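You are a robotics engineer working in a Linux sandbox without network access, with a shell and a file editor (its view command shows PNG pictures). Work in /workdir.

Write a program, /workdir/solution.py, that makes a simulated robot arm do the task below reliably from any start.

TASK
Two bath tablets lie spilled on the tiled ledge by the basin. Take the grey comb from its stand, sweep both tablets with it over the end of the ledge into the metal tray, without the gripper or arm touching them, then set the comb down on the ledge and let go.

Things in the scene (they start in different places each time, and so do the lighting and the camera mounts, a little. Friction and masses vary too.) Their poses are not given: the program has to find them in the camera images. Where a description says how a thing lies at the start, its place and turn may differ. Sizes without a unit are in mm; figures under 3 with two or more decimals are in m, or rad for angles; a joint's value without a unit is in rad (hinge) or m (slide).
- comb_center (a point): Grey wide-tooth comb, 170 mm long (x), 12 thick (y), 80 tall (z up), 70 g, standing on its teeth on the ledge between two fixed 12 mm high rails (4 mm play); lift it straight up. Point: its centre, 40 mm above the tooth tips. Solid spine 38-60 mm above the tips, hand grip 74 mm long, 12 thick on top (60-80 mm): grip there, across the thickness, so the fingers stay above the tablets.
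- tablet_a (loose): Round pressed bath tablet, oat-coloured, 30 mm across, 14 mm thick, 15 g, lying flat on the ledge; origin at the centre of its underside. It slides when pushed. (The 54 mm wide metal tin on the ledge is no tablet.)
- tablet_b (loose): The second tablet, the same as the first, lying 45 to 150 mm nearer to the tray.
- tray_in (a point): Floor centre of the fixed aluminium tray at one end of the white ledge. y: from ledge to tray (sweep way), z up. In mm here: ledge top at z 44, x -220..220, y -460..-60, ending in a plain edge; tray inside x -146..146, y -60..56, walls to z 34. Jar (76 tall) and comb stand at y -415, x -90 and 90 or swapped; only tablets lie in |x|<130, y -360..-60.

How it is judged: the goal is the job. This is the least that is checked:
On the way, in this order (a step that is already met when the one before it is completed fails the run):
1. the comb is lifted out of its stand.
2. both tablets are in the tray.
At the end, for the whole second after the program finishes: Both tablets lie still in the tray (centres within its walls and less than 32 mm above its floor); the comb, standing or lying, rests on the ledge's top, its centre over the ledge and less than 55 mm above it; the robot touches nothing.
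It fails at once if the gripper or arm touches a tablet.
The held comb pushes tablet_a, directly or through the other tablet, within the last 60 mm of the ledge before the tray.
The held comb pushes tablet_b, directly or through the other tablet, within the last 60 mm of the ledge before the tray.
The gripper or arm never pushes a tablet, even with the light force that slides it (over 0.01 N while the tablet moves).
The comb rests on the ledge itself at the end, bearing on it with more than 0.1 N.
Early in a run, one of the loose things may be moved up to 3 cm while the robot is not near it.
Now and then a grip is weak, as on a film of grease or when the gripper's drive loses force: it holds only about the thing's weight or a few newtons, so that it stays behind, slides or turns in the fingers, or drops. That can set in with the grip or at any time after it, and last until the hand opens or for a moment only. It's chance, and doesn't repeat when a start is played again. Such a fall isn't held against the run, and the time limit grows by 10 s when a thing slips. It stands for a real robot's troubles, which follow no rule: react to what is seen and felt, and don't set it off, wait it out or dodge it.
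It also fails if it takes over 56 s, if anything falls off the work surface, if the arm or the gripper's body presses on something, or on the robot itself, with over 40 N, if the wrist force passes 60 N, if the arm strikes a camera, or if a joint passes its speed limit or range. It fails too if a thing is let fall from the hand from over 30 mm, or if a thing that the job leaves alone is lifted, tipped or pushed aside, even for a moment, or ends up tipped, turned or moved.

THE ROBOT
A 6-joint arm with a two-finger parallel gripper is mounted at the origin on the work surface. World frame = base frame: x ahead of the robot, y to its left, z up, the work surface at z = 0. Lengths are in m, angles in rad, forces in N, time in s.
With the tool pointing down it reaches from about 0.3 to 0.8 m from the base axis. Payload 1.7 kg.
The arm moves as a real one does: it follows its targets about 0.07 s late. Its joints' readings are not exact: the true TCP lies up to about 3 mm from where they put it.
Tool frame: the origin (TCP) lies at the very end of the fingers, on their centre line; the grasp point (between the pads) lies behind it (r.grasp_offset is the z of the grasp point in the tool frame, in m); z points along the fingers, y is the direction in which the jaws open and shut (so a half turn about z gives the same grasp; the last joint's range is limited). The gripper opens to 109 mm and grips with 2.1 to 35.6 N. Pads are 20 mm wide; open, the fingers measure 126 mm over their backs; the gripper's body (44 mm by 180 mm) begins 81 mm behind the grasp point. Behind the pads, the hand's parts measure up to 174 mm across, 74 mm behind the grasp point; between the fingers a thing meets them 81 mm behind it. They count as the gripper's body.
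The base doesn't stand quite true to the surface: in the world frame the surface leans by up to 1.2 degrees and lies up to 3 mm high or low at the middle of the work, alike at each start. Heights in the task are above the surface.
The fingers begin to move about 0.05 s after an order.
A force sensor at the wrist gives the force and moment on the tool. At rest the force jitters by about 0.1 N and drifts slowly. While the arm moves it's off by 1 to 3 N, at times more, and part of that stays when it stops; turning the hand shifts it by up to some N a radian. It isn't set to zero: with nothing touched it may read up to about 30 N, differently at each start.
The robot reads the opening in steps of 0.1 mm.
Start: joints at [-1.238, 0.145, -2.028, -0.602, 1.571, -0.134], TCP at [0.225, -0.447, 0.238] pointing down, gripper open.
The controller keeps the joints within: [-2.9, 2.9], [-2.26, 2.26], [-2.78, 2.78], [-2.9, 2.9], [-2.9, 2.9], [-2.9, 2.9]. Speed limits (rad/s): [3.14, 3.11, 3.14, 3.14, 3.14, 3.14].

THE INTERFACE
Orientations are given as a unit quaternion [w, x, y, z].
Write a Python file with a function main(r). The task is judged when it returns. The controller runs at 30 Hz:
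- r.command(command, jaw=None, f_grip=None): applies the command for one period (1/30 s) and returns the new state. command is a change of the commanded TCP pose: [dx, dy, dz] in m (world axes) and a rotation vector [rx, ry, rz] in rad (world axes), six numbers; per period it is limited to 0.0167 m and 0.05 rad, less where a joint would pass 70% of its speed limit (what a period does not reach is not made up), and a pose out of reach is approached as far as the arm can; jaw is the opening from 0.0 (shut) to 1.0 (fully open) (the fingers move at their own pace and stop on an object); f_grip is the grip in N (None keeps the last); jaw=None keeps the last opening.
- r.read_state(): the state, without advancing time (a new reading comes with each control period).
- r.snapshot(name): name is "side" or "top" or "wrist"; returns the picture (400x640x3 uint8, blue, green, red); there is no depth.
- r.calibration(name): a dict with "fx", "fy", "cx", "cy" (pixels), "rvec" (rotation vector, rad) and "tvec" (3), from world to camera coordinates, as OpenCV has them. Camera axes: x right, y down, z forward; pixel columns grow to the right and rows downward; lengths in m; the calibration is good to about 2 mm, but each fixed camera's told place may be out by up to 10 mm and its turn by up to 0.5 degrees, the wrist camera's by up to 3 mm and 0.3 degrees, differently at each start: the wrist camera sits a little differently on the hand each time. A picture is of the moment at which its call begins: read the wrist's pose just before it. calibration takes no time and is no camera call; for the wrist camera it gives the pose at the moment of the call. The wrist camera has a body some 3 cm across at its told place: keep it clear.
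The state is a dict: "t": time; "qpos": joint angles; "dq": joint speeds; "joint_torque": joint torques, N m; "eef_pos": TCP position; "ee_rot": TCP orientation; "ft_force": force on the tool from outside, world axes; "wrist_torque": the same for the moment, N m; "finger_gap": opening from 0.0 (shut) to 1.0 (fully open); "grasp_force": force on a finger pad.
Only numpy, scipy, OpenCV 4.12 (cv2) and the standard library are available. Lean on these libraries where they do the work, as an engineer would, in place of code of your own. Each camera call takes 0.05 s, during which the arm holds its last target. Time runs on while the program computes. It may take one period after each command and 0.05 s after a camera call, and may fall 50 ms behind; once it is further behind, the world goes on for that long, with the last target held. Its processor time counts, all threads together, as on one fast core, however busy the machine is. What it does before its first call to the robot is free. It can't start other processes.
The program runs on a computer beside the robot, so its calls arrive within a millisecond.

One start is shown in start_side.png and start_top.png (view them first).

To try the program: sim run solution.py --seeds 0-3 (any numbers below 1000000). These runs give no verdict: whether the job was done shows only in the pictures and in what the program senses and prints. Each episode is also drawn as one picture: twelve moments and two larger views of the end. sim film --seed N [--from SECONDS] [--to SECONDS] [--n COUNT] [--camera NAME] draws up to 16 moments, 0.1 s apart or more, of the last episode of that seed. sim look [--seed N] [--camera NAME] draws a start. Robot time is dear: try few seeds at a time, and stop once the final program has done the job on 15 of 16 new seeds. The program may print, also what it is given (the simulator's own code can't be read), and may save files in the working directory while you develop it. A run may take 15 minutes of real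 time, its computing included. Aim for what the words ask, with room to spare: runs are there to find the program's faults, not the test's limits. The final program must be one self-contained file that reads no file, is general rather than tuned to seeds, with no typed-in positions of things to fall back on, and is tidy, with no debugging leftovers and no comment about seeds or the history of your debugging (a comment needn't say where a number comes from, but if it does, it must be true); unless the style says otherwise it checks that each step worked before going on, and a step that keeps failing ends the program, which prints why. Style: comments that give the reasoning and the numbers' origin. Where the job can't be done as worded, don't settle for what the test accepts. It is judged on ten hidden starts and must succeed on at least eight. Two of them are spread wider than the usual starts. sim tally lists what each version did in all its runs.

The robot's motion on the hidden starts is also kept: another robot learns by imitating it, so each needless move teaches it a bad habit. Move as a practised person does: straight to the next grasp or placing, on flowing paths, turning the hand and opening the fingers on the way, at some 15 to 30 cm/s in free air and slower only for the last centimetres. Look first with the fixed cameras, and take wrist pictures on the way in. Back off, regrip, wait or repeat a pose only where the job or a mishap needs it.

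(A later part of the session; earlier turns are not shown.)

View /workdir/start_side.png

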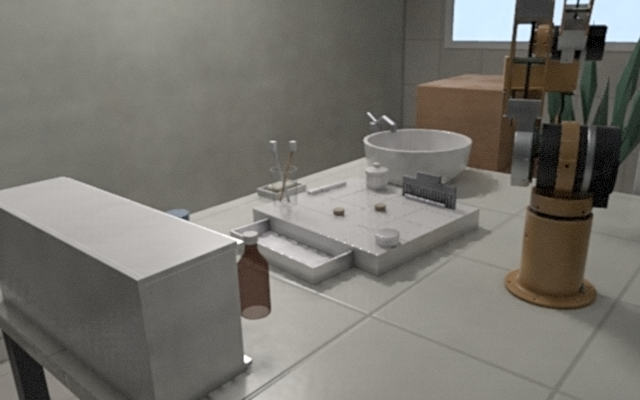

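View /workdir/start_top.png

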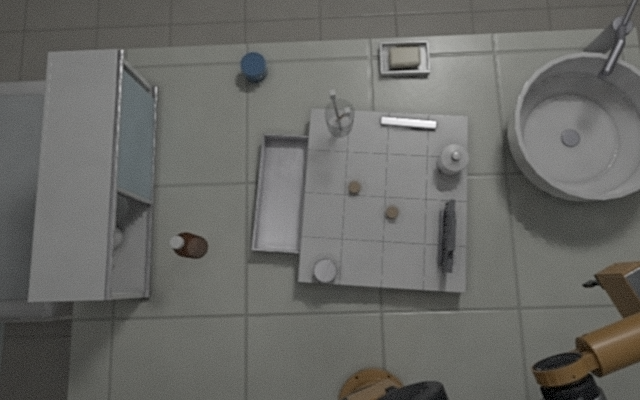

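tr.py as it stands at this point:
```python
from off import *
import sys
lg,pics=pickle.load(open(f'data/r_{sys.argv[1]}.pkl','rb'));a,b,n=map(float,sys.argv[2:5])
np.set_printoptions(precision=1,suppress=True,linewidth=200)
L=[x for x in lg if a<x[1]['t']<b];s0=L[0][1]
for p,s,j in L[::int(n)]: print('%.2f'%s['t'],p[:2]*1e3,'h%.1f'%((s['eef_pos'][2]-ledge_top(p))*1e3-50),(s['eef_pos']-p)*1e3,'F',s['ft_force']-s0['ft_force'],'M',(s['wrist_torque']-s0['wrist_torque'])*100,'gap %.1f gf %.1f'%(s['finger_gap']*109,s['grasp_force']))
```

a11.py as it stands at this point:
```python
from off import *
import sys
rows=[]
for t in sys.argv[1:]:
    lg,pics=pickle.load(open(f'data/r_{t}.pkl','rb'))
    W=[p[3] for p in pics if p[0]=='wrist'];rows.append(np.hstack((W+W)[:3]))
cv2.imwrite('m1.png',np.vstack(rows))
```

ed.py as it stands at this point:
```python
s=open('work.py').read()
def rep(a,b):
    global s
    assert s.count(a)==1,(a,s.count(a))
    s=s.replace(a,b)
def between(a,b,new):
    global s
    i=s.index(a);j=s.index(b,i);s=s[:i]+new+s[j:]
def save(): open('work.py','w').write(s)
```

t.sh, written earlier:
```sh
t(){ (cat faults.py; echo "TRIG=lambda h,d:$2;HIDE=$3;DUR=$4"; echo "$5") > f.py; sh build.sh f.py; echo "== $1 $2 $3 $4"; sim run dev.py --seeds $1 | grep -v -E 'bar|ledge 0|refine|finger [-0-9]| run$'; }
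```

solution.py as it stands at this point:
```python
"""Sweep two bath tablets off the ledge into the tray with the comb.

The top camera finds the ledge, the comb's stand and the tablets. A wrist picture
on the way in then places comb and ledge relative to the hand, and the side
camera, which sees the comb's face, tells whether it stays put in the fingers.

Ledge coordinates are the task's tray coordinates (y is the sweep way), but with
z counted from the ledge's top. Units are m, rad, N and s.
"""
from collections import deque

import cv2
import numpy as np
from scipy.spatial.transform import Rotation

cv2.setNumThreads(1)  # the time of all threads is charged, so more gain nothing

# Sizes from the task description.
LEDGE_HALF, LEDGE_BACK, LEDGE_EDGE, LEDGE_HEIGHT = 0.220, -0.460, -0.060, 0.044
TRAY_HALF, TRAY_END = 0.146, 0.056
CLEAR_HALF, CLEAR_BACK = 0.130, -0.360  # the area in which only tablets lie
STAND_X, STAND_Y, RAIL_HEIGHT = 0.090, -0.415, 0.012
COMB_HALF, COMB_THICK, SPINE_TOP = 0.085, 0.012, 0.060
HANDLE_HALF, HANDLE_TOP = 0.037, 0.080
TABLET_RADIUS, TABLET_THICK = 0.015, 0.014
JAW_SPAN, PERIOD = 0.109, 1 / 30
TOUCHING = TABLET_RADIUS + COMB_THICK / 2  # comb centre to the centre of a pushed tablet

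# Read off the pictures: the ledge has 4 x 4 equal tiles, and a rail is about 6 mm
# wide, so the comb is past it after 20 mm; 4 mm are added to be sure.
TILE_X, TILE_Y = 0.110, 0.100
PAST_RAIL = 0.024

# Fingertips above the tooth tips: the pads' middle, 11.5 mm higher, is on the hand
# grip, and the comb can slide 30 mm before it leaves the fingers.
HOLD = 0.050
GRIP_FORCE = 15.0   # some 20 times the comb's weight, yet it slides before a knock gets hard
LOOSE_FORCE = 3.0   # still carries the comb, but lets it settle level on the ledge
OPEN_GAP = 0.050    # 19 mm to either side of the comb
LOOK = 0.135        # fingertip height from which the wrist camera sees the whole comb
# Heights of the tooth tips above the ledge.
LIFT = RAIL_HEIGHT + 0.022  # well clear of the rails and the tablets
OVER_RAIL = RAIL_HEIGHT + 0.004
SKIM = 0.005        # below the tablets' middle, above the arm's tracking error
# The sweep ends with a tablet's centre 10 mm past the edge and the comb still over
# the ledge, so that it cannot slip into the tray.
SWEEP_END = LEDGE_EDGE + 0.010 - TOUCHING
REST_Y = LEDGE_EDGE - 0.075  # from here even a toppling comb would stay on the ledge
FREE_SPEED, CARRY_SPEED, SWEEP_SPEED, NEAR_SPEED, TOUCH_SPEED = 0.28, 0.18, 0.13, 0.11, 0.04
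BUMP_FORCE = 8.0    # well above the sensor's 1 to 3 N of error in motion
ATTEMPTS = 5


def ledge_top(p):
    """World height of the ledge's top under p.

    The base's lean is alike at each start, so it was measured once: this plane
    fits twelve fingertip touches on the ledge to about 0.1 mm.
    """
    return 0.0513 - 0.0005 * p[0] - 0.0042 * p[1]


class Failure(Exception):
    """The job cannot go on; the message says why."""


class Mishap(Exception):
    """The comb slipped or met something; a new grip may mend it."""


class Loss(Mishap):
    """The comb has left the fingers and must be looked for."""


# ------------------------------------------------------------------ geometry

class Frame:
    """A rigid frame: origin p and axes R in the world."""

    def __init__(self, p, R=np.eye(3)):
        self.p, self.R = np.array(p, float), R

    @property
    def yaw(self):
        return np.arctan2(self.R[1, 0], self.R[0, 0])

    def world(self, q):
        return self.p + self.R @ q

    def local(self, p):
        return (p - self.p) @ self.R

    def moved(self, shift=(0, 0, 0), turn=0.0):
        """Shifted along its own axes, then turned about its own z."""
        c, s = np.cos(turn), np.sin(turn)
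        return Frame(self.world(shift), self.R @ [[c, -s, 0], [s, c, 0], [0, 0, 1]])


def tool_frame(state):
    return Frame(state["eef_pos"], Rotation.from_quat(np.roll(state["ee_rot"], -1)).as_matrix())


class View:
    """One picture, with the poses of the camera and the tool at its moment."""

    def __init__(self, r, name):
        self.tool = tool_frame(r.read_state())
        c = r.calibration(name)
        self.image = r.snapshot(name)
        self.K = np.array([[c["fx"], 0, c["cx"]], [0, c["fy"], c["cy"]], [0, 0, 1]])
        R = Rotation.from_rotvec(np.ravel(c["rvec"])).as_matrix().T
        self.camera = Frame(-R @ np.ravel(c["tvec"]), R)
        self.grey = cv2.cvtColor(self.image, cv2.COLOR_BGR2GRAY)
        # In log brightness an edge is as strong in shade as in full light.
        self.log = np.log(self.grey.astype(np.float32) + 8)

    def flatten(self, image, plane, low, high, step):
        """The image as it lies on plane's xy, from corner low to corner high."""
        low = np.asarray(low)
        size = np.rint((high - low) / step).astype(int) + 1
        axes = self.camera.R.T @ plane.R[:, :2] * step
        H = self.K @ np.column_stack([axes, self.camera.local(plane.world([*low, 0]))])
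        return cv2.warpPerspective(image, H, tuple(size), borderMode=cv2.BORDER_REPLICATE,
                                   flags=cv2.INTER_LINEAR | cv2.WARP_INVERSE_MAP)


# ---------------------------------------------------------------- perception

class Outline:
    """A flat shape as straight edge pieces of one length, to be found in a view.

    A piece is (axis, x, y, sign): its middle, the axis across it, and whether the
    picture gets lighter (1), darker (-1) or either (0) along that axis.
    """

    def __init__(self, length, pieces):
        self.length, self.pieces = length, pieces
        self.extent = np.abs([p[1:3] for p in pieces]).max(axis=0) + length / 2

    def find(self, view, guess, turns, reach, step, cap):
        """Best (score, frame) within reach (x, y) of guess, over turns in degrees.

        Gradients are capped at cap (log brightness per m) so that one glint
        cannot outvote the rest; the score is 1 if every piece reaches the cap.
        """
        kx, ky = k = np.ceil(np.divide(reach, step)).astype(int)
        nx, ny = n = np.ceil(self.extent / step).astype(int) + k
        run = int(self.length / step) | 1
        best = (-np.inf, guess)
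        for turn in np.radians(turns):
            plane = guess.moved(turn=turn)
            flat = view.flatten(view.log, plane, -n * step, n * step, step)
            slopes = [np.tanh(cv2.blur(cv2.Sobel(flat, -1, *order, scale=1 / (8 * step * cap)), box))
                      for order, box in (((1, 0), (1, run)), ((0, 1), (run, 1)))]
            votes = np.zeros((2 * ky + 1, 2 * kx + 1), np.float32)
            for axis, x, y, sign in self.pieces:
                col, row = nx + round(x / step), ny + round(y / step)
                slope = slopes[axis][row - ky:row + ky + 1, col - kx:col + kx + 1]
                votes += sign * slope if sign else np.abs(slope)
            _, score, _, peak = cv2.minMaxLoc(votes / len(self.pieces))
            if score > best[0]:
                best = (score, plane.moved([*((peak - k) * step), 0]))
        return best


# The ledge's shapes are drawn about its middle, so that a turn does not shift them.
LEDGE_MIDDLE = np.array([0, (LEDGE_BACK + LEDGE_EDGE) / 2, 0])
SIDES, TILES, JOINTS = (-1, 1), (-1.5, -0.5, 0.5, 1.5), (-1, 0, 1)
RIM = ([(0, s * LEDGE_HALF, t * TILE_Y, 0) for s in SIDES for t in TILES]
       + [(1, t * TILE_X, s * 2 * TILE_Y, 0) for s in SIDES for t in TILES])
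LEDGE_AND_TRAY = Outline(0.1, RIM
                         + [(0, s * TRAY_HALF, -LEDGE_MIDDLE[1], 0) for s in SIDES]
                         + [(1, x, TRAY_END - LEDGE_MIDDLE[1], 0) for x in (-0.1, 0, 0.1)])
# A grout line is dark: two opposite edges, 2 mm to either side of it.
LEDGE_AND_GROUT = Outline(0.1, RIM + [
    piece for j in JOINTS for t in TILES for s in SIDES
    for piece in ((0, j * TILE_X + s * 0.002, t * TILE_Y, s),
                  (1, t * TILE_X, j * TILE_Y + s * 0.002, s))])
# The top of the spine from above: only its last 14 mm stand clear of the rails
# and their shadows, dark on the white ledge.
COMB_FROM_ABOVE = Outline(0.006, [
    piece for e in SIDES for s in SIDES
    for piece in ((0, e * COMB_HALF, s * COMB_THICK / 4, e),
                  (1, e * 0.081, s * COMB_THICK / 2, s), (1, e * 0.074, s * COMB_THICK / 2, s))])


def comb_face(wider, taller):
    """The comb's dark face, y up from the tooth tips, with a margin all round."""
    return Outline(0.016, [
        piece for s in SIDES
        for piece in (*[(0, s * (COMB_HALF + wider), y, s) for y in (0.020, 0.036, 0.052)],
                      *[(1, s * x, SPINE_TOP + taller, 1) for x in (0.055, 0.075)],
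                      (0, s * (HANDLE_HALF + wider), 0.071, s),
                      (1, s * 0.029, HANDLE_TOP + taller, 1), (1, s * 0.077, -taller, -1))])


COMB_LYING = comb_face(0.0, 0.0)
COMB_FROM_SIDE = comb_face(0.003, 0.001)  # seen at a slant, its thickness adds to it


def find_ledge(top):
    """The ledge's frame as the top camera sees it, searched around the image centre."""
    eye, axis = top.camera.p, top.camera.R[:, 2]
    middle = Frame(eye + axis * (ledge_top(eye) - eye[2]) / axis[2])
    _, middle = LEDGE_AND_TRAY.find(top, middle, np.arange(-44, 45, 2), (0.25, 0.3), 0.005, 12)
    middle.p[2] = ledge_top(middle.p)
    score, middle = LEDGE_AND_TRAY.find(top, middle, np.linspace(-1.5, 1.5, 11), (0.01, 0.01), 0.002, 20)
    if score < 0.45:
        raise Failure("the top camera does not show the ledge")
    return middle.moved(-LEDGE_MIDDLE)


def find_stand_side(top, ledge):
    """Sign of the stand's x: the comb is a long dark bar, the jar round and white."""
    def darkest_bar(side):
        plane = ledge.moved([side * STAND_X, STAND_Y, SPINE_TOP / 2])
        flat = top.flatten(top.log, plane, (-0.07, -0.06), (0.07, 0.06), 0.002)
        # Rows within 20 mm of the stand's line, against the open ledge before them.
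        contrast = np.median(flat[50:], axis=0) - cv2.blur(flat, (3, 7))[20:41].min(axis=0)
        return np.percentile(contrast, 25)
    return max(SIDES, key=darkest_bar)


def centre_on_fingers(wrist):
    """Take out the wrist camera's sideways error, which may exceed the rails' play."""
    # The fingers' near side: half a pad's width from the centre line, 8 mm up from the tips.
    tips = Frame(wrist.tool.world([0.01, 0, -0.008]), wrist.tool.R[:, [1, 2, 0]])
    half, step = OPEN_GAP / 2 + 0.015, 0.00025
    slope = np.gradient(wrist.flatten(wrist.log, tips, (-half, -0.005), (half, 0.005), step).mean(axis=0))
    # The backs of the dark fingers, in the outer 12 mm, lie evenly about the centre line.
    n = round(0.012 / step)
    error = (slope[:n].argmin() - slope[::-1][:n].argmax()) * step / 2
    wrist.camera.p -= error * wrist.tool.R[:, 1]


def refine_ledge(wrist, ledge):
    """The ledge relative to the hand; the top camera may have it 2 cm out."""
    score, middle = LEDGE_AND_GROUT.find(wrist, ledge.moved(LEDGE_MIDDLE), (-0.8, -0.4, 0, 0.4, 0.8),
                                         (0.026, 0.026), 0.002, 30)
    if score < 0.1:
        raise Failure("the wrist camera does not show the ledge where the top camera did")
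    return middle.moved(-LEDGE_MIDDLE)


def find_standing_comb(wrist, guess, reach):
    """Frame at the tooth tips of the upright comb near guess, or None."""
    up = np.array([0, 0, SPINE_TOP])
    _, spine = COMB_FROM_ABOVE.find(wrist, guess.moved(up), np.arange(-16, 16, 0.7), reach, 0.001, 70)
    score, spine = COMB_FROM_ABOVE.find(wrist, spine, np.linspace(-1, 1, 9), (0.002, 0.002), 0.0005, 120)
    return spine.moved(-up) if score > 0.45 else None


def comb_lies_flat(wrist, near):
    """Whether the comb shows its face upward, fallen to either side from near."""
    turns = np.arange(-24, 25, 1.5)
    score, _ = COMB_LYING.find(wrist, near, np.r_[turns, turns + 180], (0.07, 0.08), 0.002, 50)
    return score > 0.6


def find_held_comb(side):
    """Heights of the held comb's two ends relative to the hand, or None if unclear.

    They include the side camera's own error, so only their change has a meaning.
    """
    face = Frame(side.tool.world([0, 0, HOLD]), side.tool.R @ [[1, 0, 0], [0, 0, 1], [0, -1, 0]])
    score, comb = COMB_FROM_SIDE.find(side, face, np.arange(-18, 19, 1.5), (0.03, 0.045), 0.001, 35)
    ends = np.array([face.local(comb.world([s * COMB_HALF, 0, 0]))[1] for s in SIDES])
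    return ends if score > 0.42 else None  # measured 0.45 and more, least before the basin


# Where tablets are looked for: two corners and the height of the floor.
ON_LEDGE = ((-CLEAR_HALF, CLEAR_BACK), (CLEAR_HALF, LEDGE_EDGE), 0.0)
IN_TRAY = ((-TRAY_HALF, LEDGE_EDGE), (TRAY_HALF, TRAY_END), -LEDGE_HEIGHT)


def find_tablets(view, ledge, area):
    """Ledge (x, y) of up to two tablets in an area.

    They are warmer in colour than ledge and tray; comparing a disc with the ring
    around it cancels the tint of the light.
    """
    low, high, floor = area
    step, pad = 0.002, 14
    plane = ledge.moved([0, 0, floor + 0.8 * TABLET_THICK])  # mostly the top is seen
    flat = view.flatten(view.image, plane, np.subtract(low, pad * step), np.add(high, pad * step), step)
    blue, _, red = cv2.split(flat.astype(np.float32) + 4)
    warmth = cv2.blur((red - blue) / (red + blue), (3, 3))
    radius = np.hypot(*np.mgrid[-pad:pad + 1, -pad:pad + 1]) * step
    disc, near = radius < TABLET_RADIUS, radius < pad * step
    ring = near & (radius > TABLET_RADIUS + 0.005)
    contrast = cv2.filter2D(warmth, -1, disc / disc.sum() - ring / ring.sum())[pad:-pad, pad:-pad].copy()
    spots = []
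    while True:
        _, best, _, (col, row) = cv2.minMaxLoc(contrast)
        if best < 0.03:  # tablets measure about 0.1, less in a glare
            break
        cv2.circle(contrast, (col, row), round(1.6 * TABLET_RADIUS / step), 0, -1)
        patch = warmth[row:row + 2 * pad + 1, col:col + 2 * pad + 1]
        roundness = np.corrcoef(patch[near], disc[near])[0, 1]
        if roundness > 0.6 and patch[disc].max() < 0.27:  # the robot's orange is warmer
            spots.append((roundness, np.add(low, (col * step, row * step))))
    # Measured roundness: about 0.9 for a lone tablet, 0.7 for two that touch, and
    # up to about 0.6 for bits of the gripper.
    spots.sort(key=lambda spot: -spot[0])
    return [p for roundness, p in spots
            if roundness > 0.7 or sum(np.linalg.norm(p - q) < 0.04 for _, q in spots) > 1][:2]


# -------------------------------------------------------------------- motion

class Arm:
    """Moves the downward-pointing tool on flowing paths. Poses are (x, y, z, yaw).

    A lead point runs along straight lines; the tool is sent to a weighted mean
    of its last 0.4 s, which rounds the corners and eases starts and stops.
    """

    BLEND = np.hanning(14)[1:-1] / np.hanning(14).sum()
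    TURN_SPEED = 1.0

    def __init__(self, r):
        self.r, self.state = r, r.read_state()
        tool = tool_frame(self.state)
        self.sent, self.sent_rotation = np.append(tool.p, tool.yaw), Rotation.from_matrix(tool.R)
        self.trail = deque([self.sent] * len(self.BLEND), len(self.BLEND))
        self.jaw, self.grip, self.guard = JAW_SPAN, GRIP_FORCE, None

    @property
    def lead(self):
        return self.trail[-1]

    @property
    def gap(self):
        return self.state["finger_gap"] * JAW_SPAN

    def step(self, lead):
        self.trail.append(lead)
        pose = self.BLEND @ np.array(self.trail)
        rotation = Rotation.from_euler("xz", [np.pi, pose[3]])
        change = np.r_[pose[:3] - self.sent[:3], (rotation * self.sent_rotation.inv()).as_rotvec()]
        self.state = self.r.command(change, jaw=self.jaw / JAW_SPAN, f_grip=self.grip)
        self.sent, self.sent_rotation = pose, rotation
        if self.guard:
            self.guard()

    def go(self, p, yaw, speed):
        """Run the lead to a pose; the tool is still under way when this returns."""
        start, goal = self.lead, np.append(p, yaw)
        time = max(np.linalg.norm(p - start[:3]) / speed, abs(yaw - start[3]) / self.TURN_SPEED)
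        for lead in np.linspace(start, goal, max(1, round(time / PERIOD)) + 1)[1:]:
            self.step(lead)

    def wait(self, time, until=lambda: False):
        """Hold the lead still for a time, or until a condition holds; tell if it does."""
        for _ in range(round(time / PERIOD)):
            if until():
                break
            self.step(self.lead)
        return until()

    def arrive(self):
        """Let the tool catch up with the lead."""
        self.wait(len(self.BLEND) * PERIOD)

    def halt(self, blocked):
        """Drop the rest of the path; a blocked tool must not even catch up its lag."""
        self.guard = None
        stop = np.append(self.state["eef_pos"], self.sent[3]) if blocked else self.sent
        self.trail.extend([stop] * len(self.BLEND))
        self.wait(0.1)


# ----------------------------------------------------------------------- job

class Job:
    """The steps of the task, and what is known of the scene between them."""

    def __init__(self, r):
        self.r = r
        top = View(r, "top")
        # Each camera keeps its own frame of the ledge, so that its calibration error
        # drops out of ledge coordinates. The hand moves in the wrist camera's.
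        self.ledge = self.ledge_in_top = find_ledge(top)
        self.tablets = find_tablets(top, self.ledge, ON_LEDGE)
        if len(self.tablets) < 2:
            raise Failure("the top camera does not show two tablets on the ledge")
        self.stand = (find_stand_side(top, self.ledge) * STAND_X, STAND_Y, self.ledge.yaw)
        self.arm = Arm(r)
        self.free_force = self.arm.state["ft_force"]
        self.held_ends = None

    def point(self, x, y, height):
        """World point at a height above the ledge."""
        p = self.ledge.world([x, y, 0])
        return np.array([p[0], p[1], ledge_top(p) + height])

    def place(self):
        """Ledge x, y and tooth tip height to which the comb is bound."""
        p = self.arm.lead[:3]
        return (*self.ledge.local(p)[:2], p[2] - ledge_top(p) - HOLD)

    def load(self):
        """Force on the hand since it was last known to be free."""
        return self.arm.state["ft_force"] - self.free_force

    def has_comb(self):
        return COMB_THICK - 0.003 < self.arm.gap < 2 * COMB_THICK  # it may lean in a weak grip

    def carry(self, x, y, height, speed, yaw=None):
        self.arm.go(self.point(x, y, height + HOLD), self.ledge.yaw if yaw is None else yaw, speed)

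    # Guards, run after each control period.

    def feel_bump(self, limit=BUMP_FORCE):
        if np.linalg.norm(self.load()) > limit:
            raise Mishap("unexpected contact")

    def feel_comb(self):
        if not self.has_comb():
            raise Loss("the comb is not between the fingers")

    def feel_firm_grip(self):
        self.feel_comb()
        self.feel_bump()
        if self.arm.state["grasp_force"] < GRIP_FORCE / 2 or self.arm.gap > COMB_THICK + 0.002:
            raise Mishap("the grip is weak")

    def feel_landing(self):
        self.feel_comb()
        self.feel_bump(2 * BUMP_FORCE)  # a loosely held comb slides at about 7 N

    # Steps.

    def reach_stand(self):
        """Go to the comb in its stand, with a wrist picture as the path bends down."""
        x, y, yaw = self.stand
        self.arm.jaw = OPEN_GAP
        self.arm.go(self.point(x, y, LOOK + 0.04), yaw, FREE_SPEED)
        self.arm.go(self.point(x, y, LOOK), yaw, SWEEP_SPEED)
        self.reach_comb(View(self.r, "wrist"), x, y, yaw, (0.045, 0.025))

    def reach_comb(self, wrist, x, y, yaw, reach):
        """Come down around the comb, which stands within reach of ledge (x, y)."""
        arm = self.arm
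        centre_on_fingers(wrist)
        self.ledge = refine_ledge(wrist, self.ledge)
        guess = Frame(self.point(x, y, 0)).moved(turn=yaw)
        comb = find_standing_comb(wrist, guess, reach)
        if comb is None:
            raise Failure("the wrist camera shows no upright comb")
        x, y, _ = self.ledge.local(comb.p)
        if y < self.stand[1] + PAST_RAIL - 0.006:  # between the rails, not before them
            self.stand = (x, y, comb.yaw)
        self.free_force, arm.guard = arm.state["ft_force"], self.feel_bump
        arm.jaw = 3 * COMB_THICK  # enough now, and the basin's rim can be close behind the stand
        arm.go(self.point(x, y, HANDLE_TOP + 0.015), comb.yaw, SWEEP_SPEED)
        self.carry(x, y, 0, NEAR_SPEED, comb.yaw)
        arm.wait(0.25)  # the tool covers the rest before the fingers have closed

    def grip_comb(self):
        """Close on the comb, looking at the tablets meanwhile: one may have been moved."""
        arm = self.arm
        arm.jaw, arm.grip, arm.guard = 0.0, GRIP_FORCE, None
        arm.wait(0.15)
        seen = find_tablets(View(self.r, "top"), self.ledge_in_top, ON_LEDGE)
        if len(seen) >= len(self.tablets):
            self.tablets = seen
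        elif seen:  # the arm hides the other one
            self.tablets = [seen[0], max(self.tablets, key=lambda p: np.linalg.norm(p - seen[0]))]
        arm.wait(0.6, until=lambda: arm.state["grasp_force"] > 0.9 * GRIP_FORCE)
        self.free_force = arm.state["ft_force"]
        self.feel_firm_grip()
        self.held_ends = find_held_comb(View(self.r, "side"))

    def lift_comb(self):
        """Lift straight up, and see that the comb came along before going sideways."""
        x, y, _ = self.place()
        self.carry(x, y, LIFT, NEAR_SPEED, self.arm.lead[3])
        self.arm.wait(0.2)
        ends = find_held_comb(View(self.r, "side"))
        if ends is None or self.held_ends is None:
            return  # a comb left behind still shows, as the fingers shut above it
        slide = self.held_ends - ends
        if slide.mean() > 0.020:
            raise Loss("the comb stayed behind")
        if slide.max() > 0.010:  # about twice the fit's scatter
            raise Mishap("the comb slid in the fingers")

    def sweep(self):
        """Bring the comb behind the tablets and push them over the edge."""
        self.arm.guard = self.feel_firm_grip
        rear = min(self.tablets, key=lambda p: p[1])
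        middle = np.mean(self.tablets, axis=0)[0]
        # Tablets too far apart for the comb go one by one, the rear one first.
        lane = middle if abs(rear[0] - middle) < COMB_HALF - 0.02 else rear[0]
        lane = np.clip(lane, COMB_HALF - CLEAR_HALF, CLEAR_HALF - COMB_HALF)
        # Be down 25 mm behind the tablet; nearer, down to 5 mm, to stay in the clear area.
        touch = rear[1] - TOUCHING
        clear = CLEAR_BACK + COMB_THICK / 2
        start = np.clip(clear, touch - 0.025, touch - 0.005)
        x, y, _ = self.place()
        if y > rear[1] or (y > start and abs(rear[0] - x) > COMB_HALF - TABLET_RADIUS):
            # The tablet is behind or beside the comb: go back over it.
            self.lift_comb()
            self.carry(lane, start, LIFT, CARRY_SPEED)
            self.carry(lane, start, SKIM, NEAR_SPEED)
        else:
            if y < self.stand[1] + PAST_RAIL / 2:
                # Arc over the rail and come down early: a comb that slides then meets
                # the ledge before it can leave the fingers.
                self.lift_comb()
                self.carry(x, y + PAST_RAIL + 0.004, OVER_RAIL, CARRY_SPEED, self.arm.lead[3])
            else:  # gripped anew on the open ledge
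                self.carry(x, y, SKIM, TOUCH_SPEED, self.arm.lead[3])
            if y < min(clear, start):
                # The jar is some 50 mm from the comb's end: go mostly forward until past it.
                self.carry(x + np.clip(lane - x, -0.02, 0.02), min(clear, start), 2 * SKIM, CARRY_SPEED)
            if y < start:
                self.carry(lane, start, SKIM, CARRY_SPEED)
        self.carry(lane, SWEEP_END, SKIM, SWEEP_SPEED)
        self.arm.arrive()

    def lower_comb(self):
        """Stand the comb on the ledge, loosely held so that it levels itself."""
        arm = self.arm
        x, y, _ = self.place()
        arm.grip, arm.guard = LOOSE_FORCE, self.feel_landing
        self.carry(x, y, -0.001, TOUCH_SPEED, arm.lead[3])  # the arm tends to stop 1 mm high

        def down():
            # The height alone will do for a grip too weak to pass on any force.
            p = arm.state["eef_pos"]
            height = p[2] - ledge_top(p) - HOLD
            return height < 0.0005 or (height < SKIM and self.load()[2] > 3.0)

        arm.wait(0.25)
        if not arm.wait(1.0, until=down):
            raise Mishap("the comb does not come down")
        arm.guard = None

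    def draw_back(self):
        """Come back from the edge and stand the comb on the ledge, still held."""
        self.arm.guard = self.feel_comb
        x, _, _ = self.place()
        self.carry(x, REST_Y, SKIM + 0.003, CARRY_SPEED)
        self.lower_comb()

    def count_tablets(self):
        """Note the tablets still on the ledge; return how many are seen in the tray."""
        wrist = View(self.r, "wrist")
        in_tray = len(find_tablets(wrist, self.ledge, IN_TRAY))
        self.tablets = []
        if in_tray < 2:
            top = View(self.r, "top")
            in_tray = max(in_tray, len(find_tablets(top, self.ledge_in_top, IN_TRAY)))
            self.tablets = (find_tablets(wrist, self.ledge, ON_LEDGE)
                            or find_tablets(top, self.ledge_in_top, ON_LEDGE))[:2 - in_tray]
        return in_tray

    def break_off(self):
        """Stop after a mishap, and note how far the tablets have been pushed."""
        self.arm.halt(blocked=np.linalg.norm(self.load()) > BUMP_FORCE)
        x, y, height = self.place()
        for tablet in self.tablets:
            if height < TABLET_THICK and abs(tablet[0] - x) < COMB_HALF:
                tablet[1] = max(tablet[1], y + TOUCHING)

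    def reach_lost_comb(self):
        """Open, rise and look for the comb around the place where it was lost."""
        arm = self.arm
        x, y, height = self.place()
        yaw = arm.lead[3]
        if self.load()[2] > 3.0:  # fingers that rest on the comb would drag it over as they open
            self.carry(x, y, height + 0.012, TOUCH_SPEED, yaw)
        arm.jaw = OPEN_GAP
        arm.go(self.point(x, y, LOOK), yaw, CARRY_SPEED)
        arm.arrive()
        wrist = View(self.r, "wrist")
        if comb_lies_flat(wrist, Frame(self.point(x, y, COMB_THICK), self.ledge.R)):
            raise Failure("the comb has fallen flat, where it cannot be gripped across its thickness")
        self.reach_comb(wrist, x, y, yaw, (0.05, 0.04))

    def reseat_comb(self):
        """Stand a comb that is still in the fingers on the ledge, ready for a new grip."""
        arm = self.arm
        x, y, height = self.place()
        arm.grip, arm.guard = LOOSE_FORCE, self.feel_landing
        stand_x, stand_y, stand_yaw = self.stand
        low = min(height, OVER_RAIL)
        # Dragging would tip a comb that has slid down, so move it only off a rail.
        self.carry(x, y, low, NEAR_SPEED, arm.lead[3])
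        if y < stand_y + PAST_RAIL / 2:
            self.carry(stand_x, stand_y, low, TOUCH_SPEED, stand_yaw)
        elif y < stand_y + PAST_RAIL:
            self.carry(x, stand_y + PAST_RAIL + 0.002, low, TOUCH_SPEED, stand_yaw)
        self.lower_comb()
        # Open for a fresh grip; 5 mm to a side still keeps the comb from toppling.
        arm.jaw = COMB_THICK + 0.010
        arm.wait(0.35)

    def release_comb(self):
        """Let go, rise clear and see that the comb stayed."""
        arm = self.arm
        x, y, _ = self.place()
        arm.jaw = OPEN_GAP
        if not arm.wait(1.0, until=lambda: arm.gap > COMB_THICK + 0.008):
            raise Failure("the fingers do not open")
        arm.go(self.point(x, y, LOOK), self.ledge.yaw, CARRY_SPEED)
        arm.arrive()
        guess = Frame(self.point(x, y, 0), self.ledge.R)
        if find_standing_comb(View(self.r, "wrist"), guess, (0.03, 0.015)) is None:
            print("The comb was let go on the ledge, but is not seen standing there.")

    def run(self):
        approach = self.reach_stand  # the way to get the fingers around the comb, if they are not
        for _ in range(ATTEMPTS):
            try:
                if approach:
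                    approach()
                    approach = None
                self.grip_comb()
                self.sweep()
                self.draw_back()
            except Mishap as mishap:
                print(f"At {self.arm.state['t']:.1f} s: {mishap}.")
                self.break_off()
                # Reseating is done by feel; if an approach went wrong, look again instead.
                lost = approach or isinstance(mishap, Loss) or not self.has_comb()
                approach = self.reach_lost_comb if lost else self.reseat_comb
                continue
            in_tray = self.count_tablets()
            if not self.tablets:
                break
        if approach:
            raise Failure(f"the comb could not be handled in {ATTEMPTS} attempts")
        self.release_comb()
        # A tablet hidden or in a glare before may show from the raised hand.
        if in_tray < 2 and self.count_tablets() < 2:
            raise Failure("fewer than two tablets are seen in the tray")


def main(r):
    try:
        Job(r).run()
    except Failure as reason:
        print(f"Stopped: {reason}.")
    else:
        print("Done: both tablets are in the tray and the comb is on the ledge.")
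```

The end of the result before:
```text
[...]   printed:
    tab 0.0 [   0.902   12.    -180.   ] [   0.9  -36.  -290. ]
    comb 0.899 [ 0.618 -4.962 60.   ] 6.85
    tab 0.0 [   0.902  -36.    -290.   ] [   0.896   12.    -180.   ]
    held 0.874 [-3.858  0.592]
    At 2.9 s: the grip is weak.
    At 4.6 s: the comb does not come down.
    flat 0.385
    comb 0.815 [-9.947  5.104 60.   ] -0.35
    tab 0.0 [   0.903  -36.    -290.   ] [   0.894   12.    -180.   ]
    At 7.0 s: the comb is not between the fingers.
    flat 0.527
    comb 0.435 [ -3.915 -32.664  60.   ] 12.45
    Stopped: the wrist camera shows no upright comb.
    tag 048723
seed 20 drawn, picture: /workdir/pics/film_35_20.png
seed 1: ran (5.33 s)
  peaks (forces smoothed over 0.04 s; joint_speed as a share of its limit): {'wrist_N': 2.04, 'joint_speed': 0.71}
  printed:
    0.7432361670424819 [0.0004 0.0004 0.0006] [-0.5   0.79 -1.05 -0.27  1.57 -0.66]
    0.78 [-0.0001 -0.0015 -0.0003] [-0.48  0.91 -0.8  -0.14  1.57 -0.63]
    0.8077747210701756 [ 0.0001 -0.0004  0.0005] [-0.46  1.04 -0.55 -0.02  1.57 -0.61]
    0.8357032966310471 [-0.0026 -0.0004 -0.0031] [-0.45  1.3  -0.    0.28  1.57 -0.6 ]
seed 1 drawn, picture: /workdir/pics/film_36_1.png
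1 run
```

```bash
cd /workdir; python3 tr.py 070055 2.7 4.1 1 | cut -c1-140; python3 tr.py 064276 3 4.2 2 | cut -c1-140; python3 a11.py 080332 048723;  python3 -c "
import pickle,cv2,numpy as np
W=[p[3] for p in pickle.load(open('data/r_080332.pkl','rb'))[1] if p[0]=='wrist']
W2=[p[3] for p in pickle.load(open('data/r_048723.pkl','rb'))[1] if p[0]=='wrist']
cv2.imwrite('m1.png',np.hstack(W[-2:]+W2[-1:]))"
```

View /workdir/m1.png

```text
2.73 [ 426.8 -103.6] h9.5 [-0.1 -0.7  3.9] F [0. 0. 0.] M [0. 0. 0.] gap 35.0 gf 0.0
2.77 [ 426.8 -103.6] h8.0 [-0.2 -0.7  2.8] F [-0.4 -0.2  0.3] M [-0.8 -1.  -0.7] gap 35.0 gf 0.0
2.80 [ 426.8 -103.6] h7.0 [-0.2 -0.7  2. ] F [-0.5 -0.5  0.5] M [ 0.4 -1.7 -0.2] gap 35.0 gf 0.0
2.83 [ 426.8 -103.6] h6.6 [-0.1 -0.7  1.6] F [-0.3 -0.5  0.8] M [ 0.5 -1.5  0.1] gap 34.4 gf 0.0
2.87 [ 426.8 -103.6] h6.6 [ 0.1 -0.8  1.6] F [-0.4 -0.4  0.8] M [ 0.  -1.4  1. ] gap 31.6 gf 0.0
2.95 [ 426.8 -103.6] h6.8 [ 0.3 -0.9  1.8] F [-0.4 -0.3  0.9] M [-0.4 -0.7  0.2] gap 20.4 gf 0.0
2.98 [ 426.8 -103.6] h6.9 [ 0.3 -0.9  1.9] F [-0.3 -0.4  1. ] M [-0.5 -2.3  0.7] gap 15.4 gf 0.0
3.02 [ 426.8 -103.6] h6.9 [ 0.3 -0.9  1.9] F [-0.4 -0.7  0.4] M [-5.4 -1.7 -2.5] gap 12.0 gf 15.0
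3.05 [ 426.8 -103.6] h6.9 [ 0.3 -0.8  1.9] F [-0.4 -0.4  0.7] M [-2.5 -0.6 -1.3] gap 12.0 gf 15.0
3.08 [ 426.8 -103.6] h6.9 [ 0.3 -0.7  1.9] F [-0.3 -0.4  0.6] M [-2.7 -1.3  1.2] gap 12.0 gf 15.0
3.12 [ 426.8 -103.6] h6.9 [ 0.4 -0.7  1.9] F [-0.2 -0.4  0.6] M [-3.3 -1.3 -0.7] gap 12.0 gf 15.0
3.15 [ 426.8 -103.6] h6.9 [ 0.4 -0.6  1.9] F [-0.3 -0.1  0.6] M [-2.7 -2.7 -0.1] gap 12.0 gf 15.0
3.18 [ 426.8 -103.6] h6.8 [ 0.4 -0.6  1.8] F [-1.1 -0.1  3.1] M [ 1.1 14.2  0.1] gap 12.0 gf 15.0
3.22 [ 426.8 -103.6] h6.8 [ 0.5 -0.6  1.8] F [-0.7 -0.2  2.6] M [ 1.5 11.2  0.7] gap 12.0 gf 15.0
3.35 [ 426.8 -103.6] h6.8 [ 0.7 -0.7  1.8] F [-2.   0.3  7. ] M [ 8.3 37.7  1.2] gap 12.0 gf 15.0
3.38 [ 426.8 -103.6] h6.8 [ 0.7 -0.7  1.7] F [-2.2  0.2  7.5] M [ 8.8 42.8 -1. ] gap 12.0 gf 15.0
3.42 [ 426.8 -103.6] h6.8 [ 0.7 -0.7  1.3] F [-2.2  0.1  7.3] M [ 9.1 40.9  0.4] gap 12.0 gf 15.0
3.45 [ 426.8 -103.6] h6.8 [ 0.7 -0.7  0.6] F [-2.2  0.1  7.2] M [ 8.4 39.7  0.7] gap 12.0 gf 15.0
3.48 [ 426.8 -103.6] h6.8 [ 0.7 -0.7 -0.6] F [-1.8  0.1  6.7] M [ 6.5 34.2  0.8] gap 12.0 gf 15.0
3.52 [ 426.8 -103.6] h6.9 [ 0.6 -0.6 -2.2] F [ 0.3 -0.9  0.6] M [-4.7 -3.   1.4] gap 12.0 gf 15.0
3.55 [ 426.8 -103.6] h6.9 [-0.2 -0.2 -4.4] F [ 0.6 -1.2  1.3] M [ -6.2 -22.2  -0. ] gap 12.0 gf 15.0
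3.58 [ 426.8 -103.6] h7.2 [-1.3  0.3 -6.7] F [-0.2 -0.7  1.1] M [ -3.1 -18.3  -0.4] gap 12.0 gf 15.0
3.62 [ 426.8 -103.6] h8.3 [-2.4  0.7 -8.5] F [-0.7 -0.3 -0.5] M [1.2 0.1 0.2] gap 12.0 gf 15.0
3.65 [ 426.8 -103.6] h10.5 [-2.9  0.9 -9.5] F [-0.9 -0.3 -0.8] M [ 0.1 -0.6 -0.2] gap 12.0 gf 15.0
3.68 [ 426.8 -103.6] h13.6 [-2.9  0.9 -9.6] F [-1.   0.  -0.5] M [ 0.6 -1.2 -0.2] gap 12.0 gf 15.0
3.72 [ 426.8 -103.6] h17.2 [-2.6  0.8 -9. ] F [-0.5 -0.2 -0.2] M [ 1.  -1.1 -0.3] gap 12.0 gf 15.0
3.75 [ 426.8 -103.6] h20.9 [-2.2  0.6 -7.9] F [-0.5 -0.7  0.2] M [ 0.8 -1.3 -1.7] gap 12.0 gf 15.0
3.78 [ 426.8 -103.6] h24.5 [-1.8  0.5 -6.5] F [-0.8  0.   0.6] M [-0.4 -3.2 -0.6] gap 12.0 gf 15.0
3.82 [ 426.8 -103.6] h27.7 [-1.5  0.3 -4.9] F [-0.4 -0.7  0.7] M [ 0.5 -2.9  0.8] gap 12.0 gf 15.0
3.95 [ 426.8 -103.5] h33.6 [-0.4 -0.2 -0.2] F [-0.  -0.1  0.4] M [-0.6 -2.4  0.5] gap 12.0 gf 15.0
3.98 [ 427.  -103.3] h33.2 [-0.8 -0.3 -1.3] F [-0.3 -0.  -0. ] M [ 0.  -2.1  0.8] gap 12.0 gf 15.0
4.02 [ 427.3 -102.7] h32.8 [-1.6 -0.6 -1.9] F [-0.5 -0.4 -0.3] M [-1.5  1.4  0.1] gap 12.0 gf 15.0
4.05 [ 428.  -101.6] h33.0 [-2.2 -1.5 -1.8] F [-0.7 -0.5 -0.2] M [-2.4  1.3 -2. ] gap 12.0 gf 15.0
4.08 [429.1 -99.8] h33.5 [-2.7 -2.8 -1.1] F [-1.1 -0.9  0.2] M [-4.6  1.3 -0.8] gap 12.0 gf 15.0
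3.03 [462.7 -78. ] h6.5 [ 0.2 -0.5  1.5] F [0. 0. 0.] M [0. 0. 0.] gap 31.6 gf 0.0
3.15 [462.7 -78. ] h6.8 [ 0.4 -0.6  1.8] F [-0.4  0.2  0. ] M [ 1.1  2.1 -0.8] gap 15.4 gf 0.0
3.22 [462.7 -78. ] h6.8 [ 0.4 -0.6  1.8] F [-0.2 -0.1 -0.5] M [-4.2  1.1 -0.8] gap 12.0 gf 15.0
3.28 [462.7 -78. ] h6.8 [ 0.4 -0.6  1.8] F [-0.3  0.2 -0.5] M [ 0.8 -0.3 -0.1] gap 12.0 gf 15.0
3.35 [462.7 -78. ] h6.8 [ 0.4 -0.6  1.8] F [-0.3  0.1 -0.6] M [-1.3  0.8 -0.3] gap 12.0 gf 15.0
3.52 [462.7 -78. ] h6.7 [ 0.6 -0.7  1.7] F [-1.2  0.5  3.8] M [ 3.9 20.7 -2.9] gap 12.0 gf 15.0
3.58 [462.7 -78. ] h6.7 [ 0.7 -0.7  1.2] F [-1.4  0.5  4.5] M [ 5.4 25.  -0.7] gap 12.0 gf 15.0
3.65 [462.7 -78. ] h6.7 [ 0.7 -0.7 -0.7] F [-1.3  0.6  4.3] M [ 4.8 25.1  0.6] gap 12.0 gf 15.0
3.72 [462.7 -78. ] h6.8 [-0.1 -0.4 -4.5] F [0.8 0.  1.1] M [ -7.3 -19.   -0.8] gap 12.0 gf 15.0
3.78 [462.7 -78. ] h8.0 [-2.5  0.3 -8.8] F [-0.3 -0.  -1.9] M [-0.6  3.   1.1] gap 12.0 gf 15.0
3.85 [462.7 -78. ] h13.2 [-3.3  0.6 -9.9] F [-0.4 -0.5 -1.8] M [0.4 4.  0.7] gap 12.0 gf 15.0
3.92 [462.7 -78. ] h20.6 [-2.5  0.3 -8.1] F [-0.2 -0.  -1.3] M [-3.3  0.1  1.3] gap 12.0 gf 15.0
3.98 [462.7 -78. ] h27.5 [-1.7  0.1 -5.1] F [ 0.3  0.3 -0. ] M [-0.5  1.5 -0.4] gap 12.0 gf 15.0
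4.15 [462.8 -77.8] h33.2 [-0.9 -0.5 -1.3] F [-0.4  0.  -0.7] M [-0.5 -0.3 -1.1] gap 12.0 gf 15.0
```

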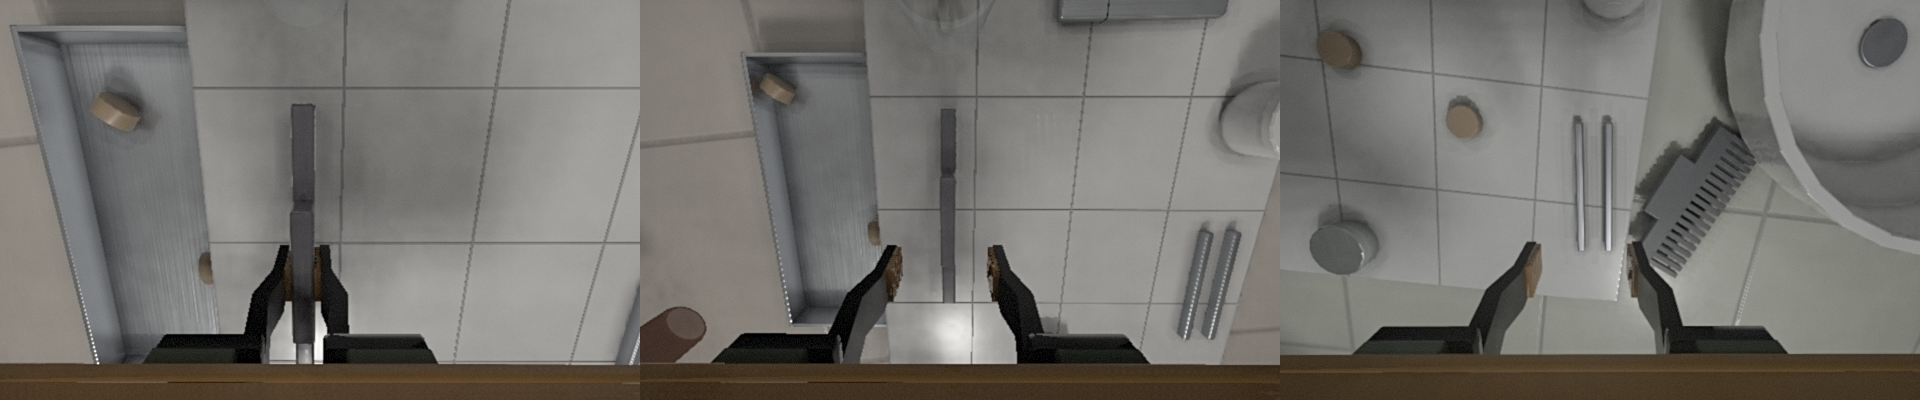

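```bash
cd /workdir; python3 - <<'E'
from ed import *
# measured grip depth
rep("        self.held_ends = None\n","""        self.hold = HOLD          # fingertips above the tooth tips, as gripped
        self.held_ends = None     # the comb as the side camera saw it in the fresh grip
        self.ledge_in_side = None  # apparent height there of a comb standing on the ledge
""")
rep("p[2] - ledge_top(p) - HOLD)","p[2] - ledge_top(p) - self.hold)")
rep("self.point(x, y, height + HOLD)","self.point(x, y, height + self.hold)")
rep("""            p = arm.state["eef_pos"]
            height = p[2] - ledge_top(p) - HOLD
""","""            height = self.fingertip_height() - self.hold
""")
rep("    def load(self):",'''    def fingertip_height(self):
        p = self.arm.state["eef_pos"]
        return p[2] - ledge_top(p)

    def load(self):''')
rep("        self.carry(x, y, 0, NEAR_SPEED, comb.yaw)","        arm.go(self.point(x, y, HOLD), comb.yaw, NEAR_SPEED)")
rep('''        self.free_force = arm.state["ft_force"]
        self.feel_firm_grip()
        self.held_ends = find_held_comb(View(self.r, "side"))
''','''        self.hold = self.fingertip_height()
        self.feel_firm_grip(HARD_FORCE)
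        self.held_ends = find_held_comb(View(self.r, "side"))
        if self.held_ends is None:
            return
        level = self.held_ends.mean() + self.hold
        if self.ledge_in_side is None:
            self.ledge_in_side = level
        elif self.place()[1] < self.stand[1] + PAST_RAIL and level - self.ledge_in_side > RAIL_HEIGHT / 2:
            self.hold -= RAIL_HEIGHT  # it came to stand on a rail, so it is deeper in the fingers
        log('hold',self.hold*1e3,level-self.ledge_in_side)
''')
rep("        arm.jaw, arm.grip, arm.guard = 0.0, GRIP_FORCE, None\n","        self.free_force = arm.state[\"ft_force\"]\n        arm.jaw, arm.grip, arm.guard = 0.0, GRIP_FORCE, None\n")
rep("""    def feel_firm_grip(self):
        self.feel_comb()
        self.feel_bump()""","""    def feel_firm_grip(self, limit=BUMP_FORCE):
        self.feel_comb()
        self.feel_bump(limit)""")
rep("self.feel_bump(2 * BUMP_FORCE)  # a loosely held comb slides at about 7 N","self.feel_bump(HARD_FORCE)")
rep("ATTEMPTS = 5","HARD_FORCE = 16.0   # for a comb meant to stand on the ledge, which was felt with up to 8 N\nATTEMPTS = 5")
rep("""        self.carry(x, y, LIFT, NEAR_SPEED, self.arm.lead[3])
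        self.arm.wait(0.2)
""","""        self.arm.guard = lambda: self.feel_firm_grip(HARD_FORCE)
        self.carry(x, y, LIFT, NEAR_SPEED, self.arm.lead[3])
        self.arm.wait(0.2)
        self.arm.guard = self.feel_firm_grip
""")
# sweep plan
between("        rear = min(self.tablets","        x, y, _ = self.place()","        rear, lane, start, end_lane = plan_sweep(self.tablets)\n")
rep("min(clear, start):","min(CLEAR_Y, start):");rep("min(clear, start),","min(CLEAR_Y, start),")
rep("self.carry(lane, SWEEP_END","self.carry(end_lane, SWEEP_END")
rep("# The sweep ends with","CLEAR_Y = CLEAR_BACK + COMB_THICK / 2  # from here on the comb can meet only tablets\n# The sweep ends with")
rep("class Job:",'''def plan_sweep(tablets):
    """The rear tablet, the comb's x and y behind it, and its x at the ledge's edge."""
    rear = min(tablets, key=lambda p: p[1])
    middle = np.mean(tablets, axis=0)[0]
    offset = rear[0] - middle
    # Tablets too far apart for the comb go one by one, the rear one first.
    lane = middle if abs(offset) < COMB_HALF - 0.02 else rear[0]
    # Pushed in file, one tablet falls on the other and may roll. A slightly slanted
    # stroke brings them side by side.
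    in_file = len(tablets) == 2 and abs(offset) < TABLET_RADIUS / 2
    slant = np.copysign(0.018, offset) if in_file else 0.0
    room = CLEAR_HALF - COMB_HALF - abs(slant)
    lane = np.clip(lane, -room, room)
    # Be down 25 mm behind the tablet; nearer, down to 5 mm, to stay in the clear area.
    touch = rear[1] - TOUCHING
    return rear, lane - slant, np.clip(CLEAR_Y, touch - 0.025, touch - 0.005), lane + slant


class Job:''')
# fallen comb
between("def comb_lies_flat","def find_held_comb",'''def score_lying_comb(wrist, near):
    """How well a comb that has fallen flat, to either side of near, fits the picture."""
    turns = np.arange(-24, 25, 1.5)
    score, _ = COMB_LYING.find(wrist, near, np.r_[turns, turns + 180], (0.07, 0.08), 0.002, 50)
    log('flat',score)
    return score


''')
rep("def find_standing_comb(wrist, guess, reach):","def find_standing_comb(wrist, guess, reach, least=0.5):")
rep("if score > 0.45 else None","if score > least else None  # it measured about 0.7 and more")
between("        if comb_lies_flat(","    def reseat_comb",'''        # Parts of a fallen comb fit the upright outline with up to 0.67, so ask for more.
        lying = score_lying_comb(wrist, Frame(self.point(x, y, COMB_THICK), self.ledge.R))
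        self.reach_comb(wrist, x, y, yaw, (0.05, 0.04), max(0.68, lying))

''')
rep("def reach_comb(self, wrist, x, y, yaw, reach):","def reach_comb(self, wrist, x, y, yaw, reach, least_score):")
rep("find_standing_comb(wrist, guess, reach)\n","find_standing_comb(wrist, guess, reach, least_score)\n")
rep("x, y, yaw, (0.045, 0.025))","x, y, yaw, (0.045, 0.025), 0.5)")
# the end
between("    def count_tablets(self):","    def break_off",'''    def count_tablets(self, wrist):
        """Note the tablets still on the ledge; return those seen in the tray."""
        in_tray = find_tablets(wrist, self.ledge, IN_TRAY)
        self.tablets = []
        if len(in_tray) < 2:
            top = View(self.r, "top")
            in_tray = max(in_tray, find_tablets(top, self.ledge_in_top, IN_TRAY), key=len)
            self.tablets = (find_tablets(wrist, self.ledge, ON_LEDGE)
                            or find_tablets(top, self.ledge_in_top, ON_LEDGE))[:2 - len(in_tray)]
        return in_tray

    def watch_tray_settle(self):
        """Keep still until nothing has changed in the tray for a second."""
        pictures = deque(maxlen=4)
        for _ in range(40):
            wrist = View(self.r, "wrist")
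            flat = wrist.flatten(wrist.log, self.ledge.moved([0, 0, -LEDGE_HEIGHT / 2]), *IN_TRAY[:2], 0.001)
            pictures.append(cv2.blur(flat, (3, 3)))
            log('still',np.sum(np.ptp(pictures, axis=0) > 0.15))
            if len(pictures) == pictures.maxlen and np.sum(np.ptp(pictures, axis=0) > 0.15) < 15:
                return
            self.arm.wait(0.3)
        raise Failure("the tablets do not come to rest")

''')
between('''        guess = Frame(self.point(x, y, 0), self.ledge.R)''',"    def run",'''
    def check_result(self, earlier):
        """See from the raised hand that the comb stayed and the tablets lie still."""
        wrist = View(self.r, "wrist")
        x, y, _ = self.place()
        if find_standing_comb(wrist, Frame(self.point(x, y, 0), self.ledge.R), (0.03, 0.015)) is None:
            print("The comb was let go on the ledge, but is not seen standing there.")
        now = self.count_tablets(wrist)
        # 5 mm allows for the scatter between two viewpoints.
        if sum(any(np.linalg.norm(p - q) < 0.005 for q in earlier) for p in now) == 2:
            return
        self.watch_tray_settle()
        if max(len(earlier), len(now)) < 2 and len(self.count_tablets(View(self.r, "wrist"))) < 2:
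            raise Failure("fewer than two tablets are seen in the tray")

''')
rep('"""Let go, rise clear and see that the comb stayed."""','"""Let go and rise clear."""')
between("    def run(self):","def main",'''    def run(self):
        approach = self.reach_stand  # the next way to get the open fingers around the comb
        for attempt in range(1, ATTEMPTS + 1):
            approached = False
            try:
                approach()
                approached = True
                self.grip_comb()
                self.sweep()
                self.draw_back()
            except Mishap as mishap:
                print(f"At {self.arm.state['t']:.1f} s: {mishap}.")
                self.break_off()
                # Reseating is done by feel; if the approach itself went wrong, look again.
                in_hand = approached and self.has_comb() and not isinstance(mishap, Loss)
                approach = self.reseat_comb if in_hand else self.reach_lost_comb
                continue
            in_tray = self.count_tablets(View(self.r, "wrist"))
            if not self.tablets or attempt == ATTEMPTS:
                self.release_comb()
                self.check_result(in_tray)
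                return
            print(f"At {self.arm.state['t']:.1f} s: a tablet is still on the ledge.")
            approach = self.reseat_comb  # the comb may have sat wrongly in the fingers
        raise Failure(f"the comb could not be handled in {ATTEMPTS} attempts")


''')
rep('''        arm = self.arm
        x, y, height = self.place()
        arm.grip,''','''        arm = self.arm
        self.hold = min(self.hold, HOLD)
        x, y, height = self.place()
        arm.grip,''')
save()
E
. ./t.sh
t 18 "False" 1 9
t 19 "d>0.004 and h>.02" 0 9
t 20 "False" 0 9 "
_sw=Job.sweep
def _s(self):
    if hasattr(self,'once'): return _sw(self)
    self.once=1;self.tablets=[max(self.tablets,key=lambda p:p[1])];_c=self.carry;self.carry=lambda x,y,h,*a:_c(x,y,h if y>self.tablets[0][1]-.04 else max(h,.02),*a)
    try:_sw(self)
    finally: del self.carry
Job.sweep=_s"
t 21 "d>0.07" 1 9
t 22 "False" 0 9 "
_ps=plan_sweep
def plan_sweep(t):
    r,a,s,b=_ps(t);return r,a,s,b
_cr=Job.check_result
Job.check_result=lambda self,e:_cr(self,[])"
```

```text
== 18 False 1 9
seed 18: ran (9.75 s)
  peaks (forces smoothed over 0.04 s; joint_speed as a share of its limit): {'wrist_N': 1.31, 'joint_speed': 0.22}
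  printed:
    tab 0.0 [   0.904   10.    -172.   ] [   0.902   14.    -274.   ]
    comb 0.901 [ 3.986  1.056 60.   ] 1.05
    tab 0.0 [   0.906   10.    -172.   ] [   0.9   14.  -274. ]
    held 0.94 [-11. -11.]
    hold 51.484 0.0
    held 0.922 [-11. -11.]
    down 0.142 [-0.173 -0.503 -0.558]
    tab -0.044 [  0.696  12.    -28.   ] [  0.684  42.    -28.   ]
    comb 0.962 [-0.995 -3.002 60.   ] -0.15
    tab -0.044 [  0.727  42.    -26.   ] [  0.722  10.    -26.   ]
    Done: both tablets are in the tray and the comb is on the ledge.
    tag 080332
seed 18 drawn, picture: /workdir/pics/film_37_18.png
== 19 d>0.004 and h>.02 0 9
seed 19: ran (18.1 s)
  peaks (forces smoothed over 0.04 s; joint_speed as a share of its limit): {'wrist_N': 14.52, 'joint_speed': 0.2}
  printed:
    tab 0.0 [   0.905  -28.    -172.   ] [   0.902    0.    -274.   ]
    comb 0.772 [-2.505  2.998 60.   ] -0.15
    tab 0.0 [   0.904  -28.    -172.   ] [   0.9    0.  -274. ]
    held 0.882 [-6. -6.]
    hold 51.611 0.0
    held 0.913 [-6. -6.]
    fault at 4.02 0.034 0.006
    At 4.1 s: the grip is weak.
    down 2.071 [-0.361 -0.401  6.941]
    tab 0.0 [   0.907  -28.    -172.   ] [   0.9    0.  -274. ]
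    held 0.924 [ 6.27 10.72]
    hold 49.249 0.012
    down 0.474 [-0.206 -0.064 -1.416]
    tab -0.044
    tab -0.044
    tab 0.0 [   0.89  -32.   -172.  ] [   0.849   -4.    -272.   ]
    At 9.5 s: a tablet is still on the ledge.
    down 0.175 [-0.333 -0.182 -1.131]
    tab 0.0 [   0.9    0.  -274. ]
    held 0.993 [-4. -4.]
    hold 48.964 -0.001
    held 0.992 [-6. -6.]
    down 0.462 [ 0.223  0.031 -1.014]
    tab -0.044 [  0.741  -6.    -26.   ] [  0.672 -36.    -28.   ]
    comb 0.866 [ 3.988 -1.542 60.   ] -0.1
    tab -0.044 [  0.703 -34.    -28.   ] [  0.673  -6.    -26.   ]
    Done: both tablets are in the tray and the comb is on the ledge.
    tag 067570
seed 19 drawn, picture: /workdir/pics/film_38_19.png
== 20 False 0 9
seed 20: ran (16.0 s)
  peaks (forces smoothed over 0.04 s; joint_speed as a share of its limit): {'wrist_N': 3.76, 'joint_speed': 0.24}
  printed:
    tab 0.0 [   0.902   12.    -180.   ] [   0.9  -36.  -290. ]
    comb 0.899 [ 0.618 -4.962 60.   ] 6.85
    tab 0.0 [   0.902  -36.    -290.   ] [   0.896   12.    -180.   ]
    held 0.874 [-3.858  0.592]
    hold 51.182 0.0
    held 0.86 [-0. -0.]
    down 0.267 [ 0.303 -0.031 -0.523]
    tab -0.044
    tab -0.044 [  0.682  52.    -54.   ]
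    tab 0.0 [   0.93   12.   -184.  ] [   0.78  -34.   -292.  ]
    At 7.2 s: a tablet is still on the ledge.
    down 0.758 [-0.83  -0.033  3.602]
    tab 0.0 [   0.902  -36.    -290.   ]
    held 0.993 [-3. -3.]
    hold 49.912 -0.003
    held 0.988 [-2. -2.]
    down 0.28 [ 0.07   0.154 -0.797]
    tab -0.044 [  0.91   8.   -26.  ] [  0.885 -38.    -26.   ]
    comb 0.91 [ 0.505 -2.999 60.   ] 0.1
    tab -0.044 [  0.918   8.    -24.   ] [  0.909 -38.    -26.   ]
    Done: both tablets are in the tray and the comb is on the ledge.
    tag 048723
seed 20 drawn, picture: /workdir/pics/film_39_20.png
== 21 d>0.07 1 9
seed 21: ran (10.18 s)
  peaks (forces smoothed over 0.04 s; joint_speed as a share of its limit): {'wrist_N': 5.16, 'joint_speed': 0.22}
  printed:
    tab 0.0 [   0.902  -28.    -258.   ] [   0.888   10.    -188.   ]
    comb 0.827 [ 1.926  4.333 60.   ] -5.25
    tab 0.0 [   0.902  -28.    -258.   ] [   0.886   10.    -188.   ]
    held 0.872 [-10.797 -19.694]
    hold 51.848 0.0
    held 0.879 [ -9.851 -18.748]
    fault at 4.62 0.012 0.073
    down 3.508 [0.601 0.759 3.922]
    tab -0.044 [  0.891  14.    -22.   ] [  0.884 -28.    -22.   ]
    comb 0.83 [ 0.482 -1.507 60.   ] -0.35
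    tab -0.044 [  0.904 -28.    -22.   ] [  0.904  14.    -22.   ]
    Done: both tablets are in the tray and the comb is on the ledge.
    tag 052938
seed 21 drawn, picture: /workdir/pics/film_40_21.png
== 22 False 0 9
seed 22: ran (11.53 s)
  peaks (forces smoothed over 0.04 s; joint_speed as a share of its limit): {'wrist_N': 1.38, 'joint_speed': 0.21}
  printed:
    tab 0.0 [   0.906  -26.    -206.   ] [   0.893  -32.    -290.   ]
    comb 0.898 [ 1.517  5.654 60.   ] 5.5
    tab 0.0 [   0.904  -26.    -206.   ] [   0.892  -34.    -290.   ]
    held 0.779 [-4.615 -9.066]
    hold 51.214 0.0
    held 0.813 [-6. -6.]
    down 0.429 [-0.107  0.413 -0.54 ]
    tab -0.044 [  0.916 -22.    -26.   ] [  0.91 -66.   -26.  ]
    comb 0.614 [ -1.982 -12.335  60.   ] 6.6
    tab -0.044 [  0.922 -66.    -26.   ] [  0.921 -22.    -26.   ]
    still 0
    still 19
    still 42
    still 75
    still 3
    Done: both tablets are in the tray and the comb is on the ledge.
    tag 075311
seed 22 drawn, picture: /workdir/pics/film_41_22.png
```

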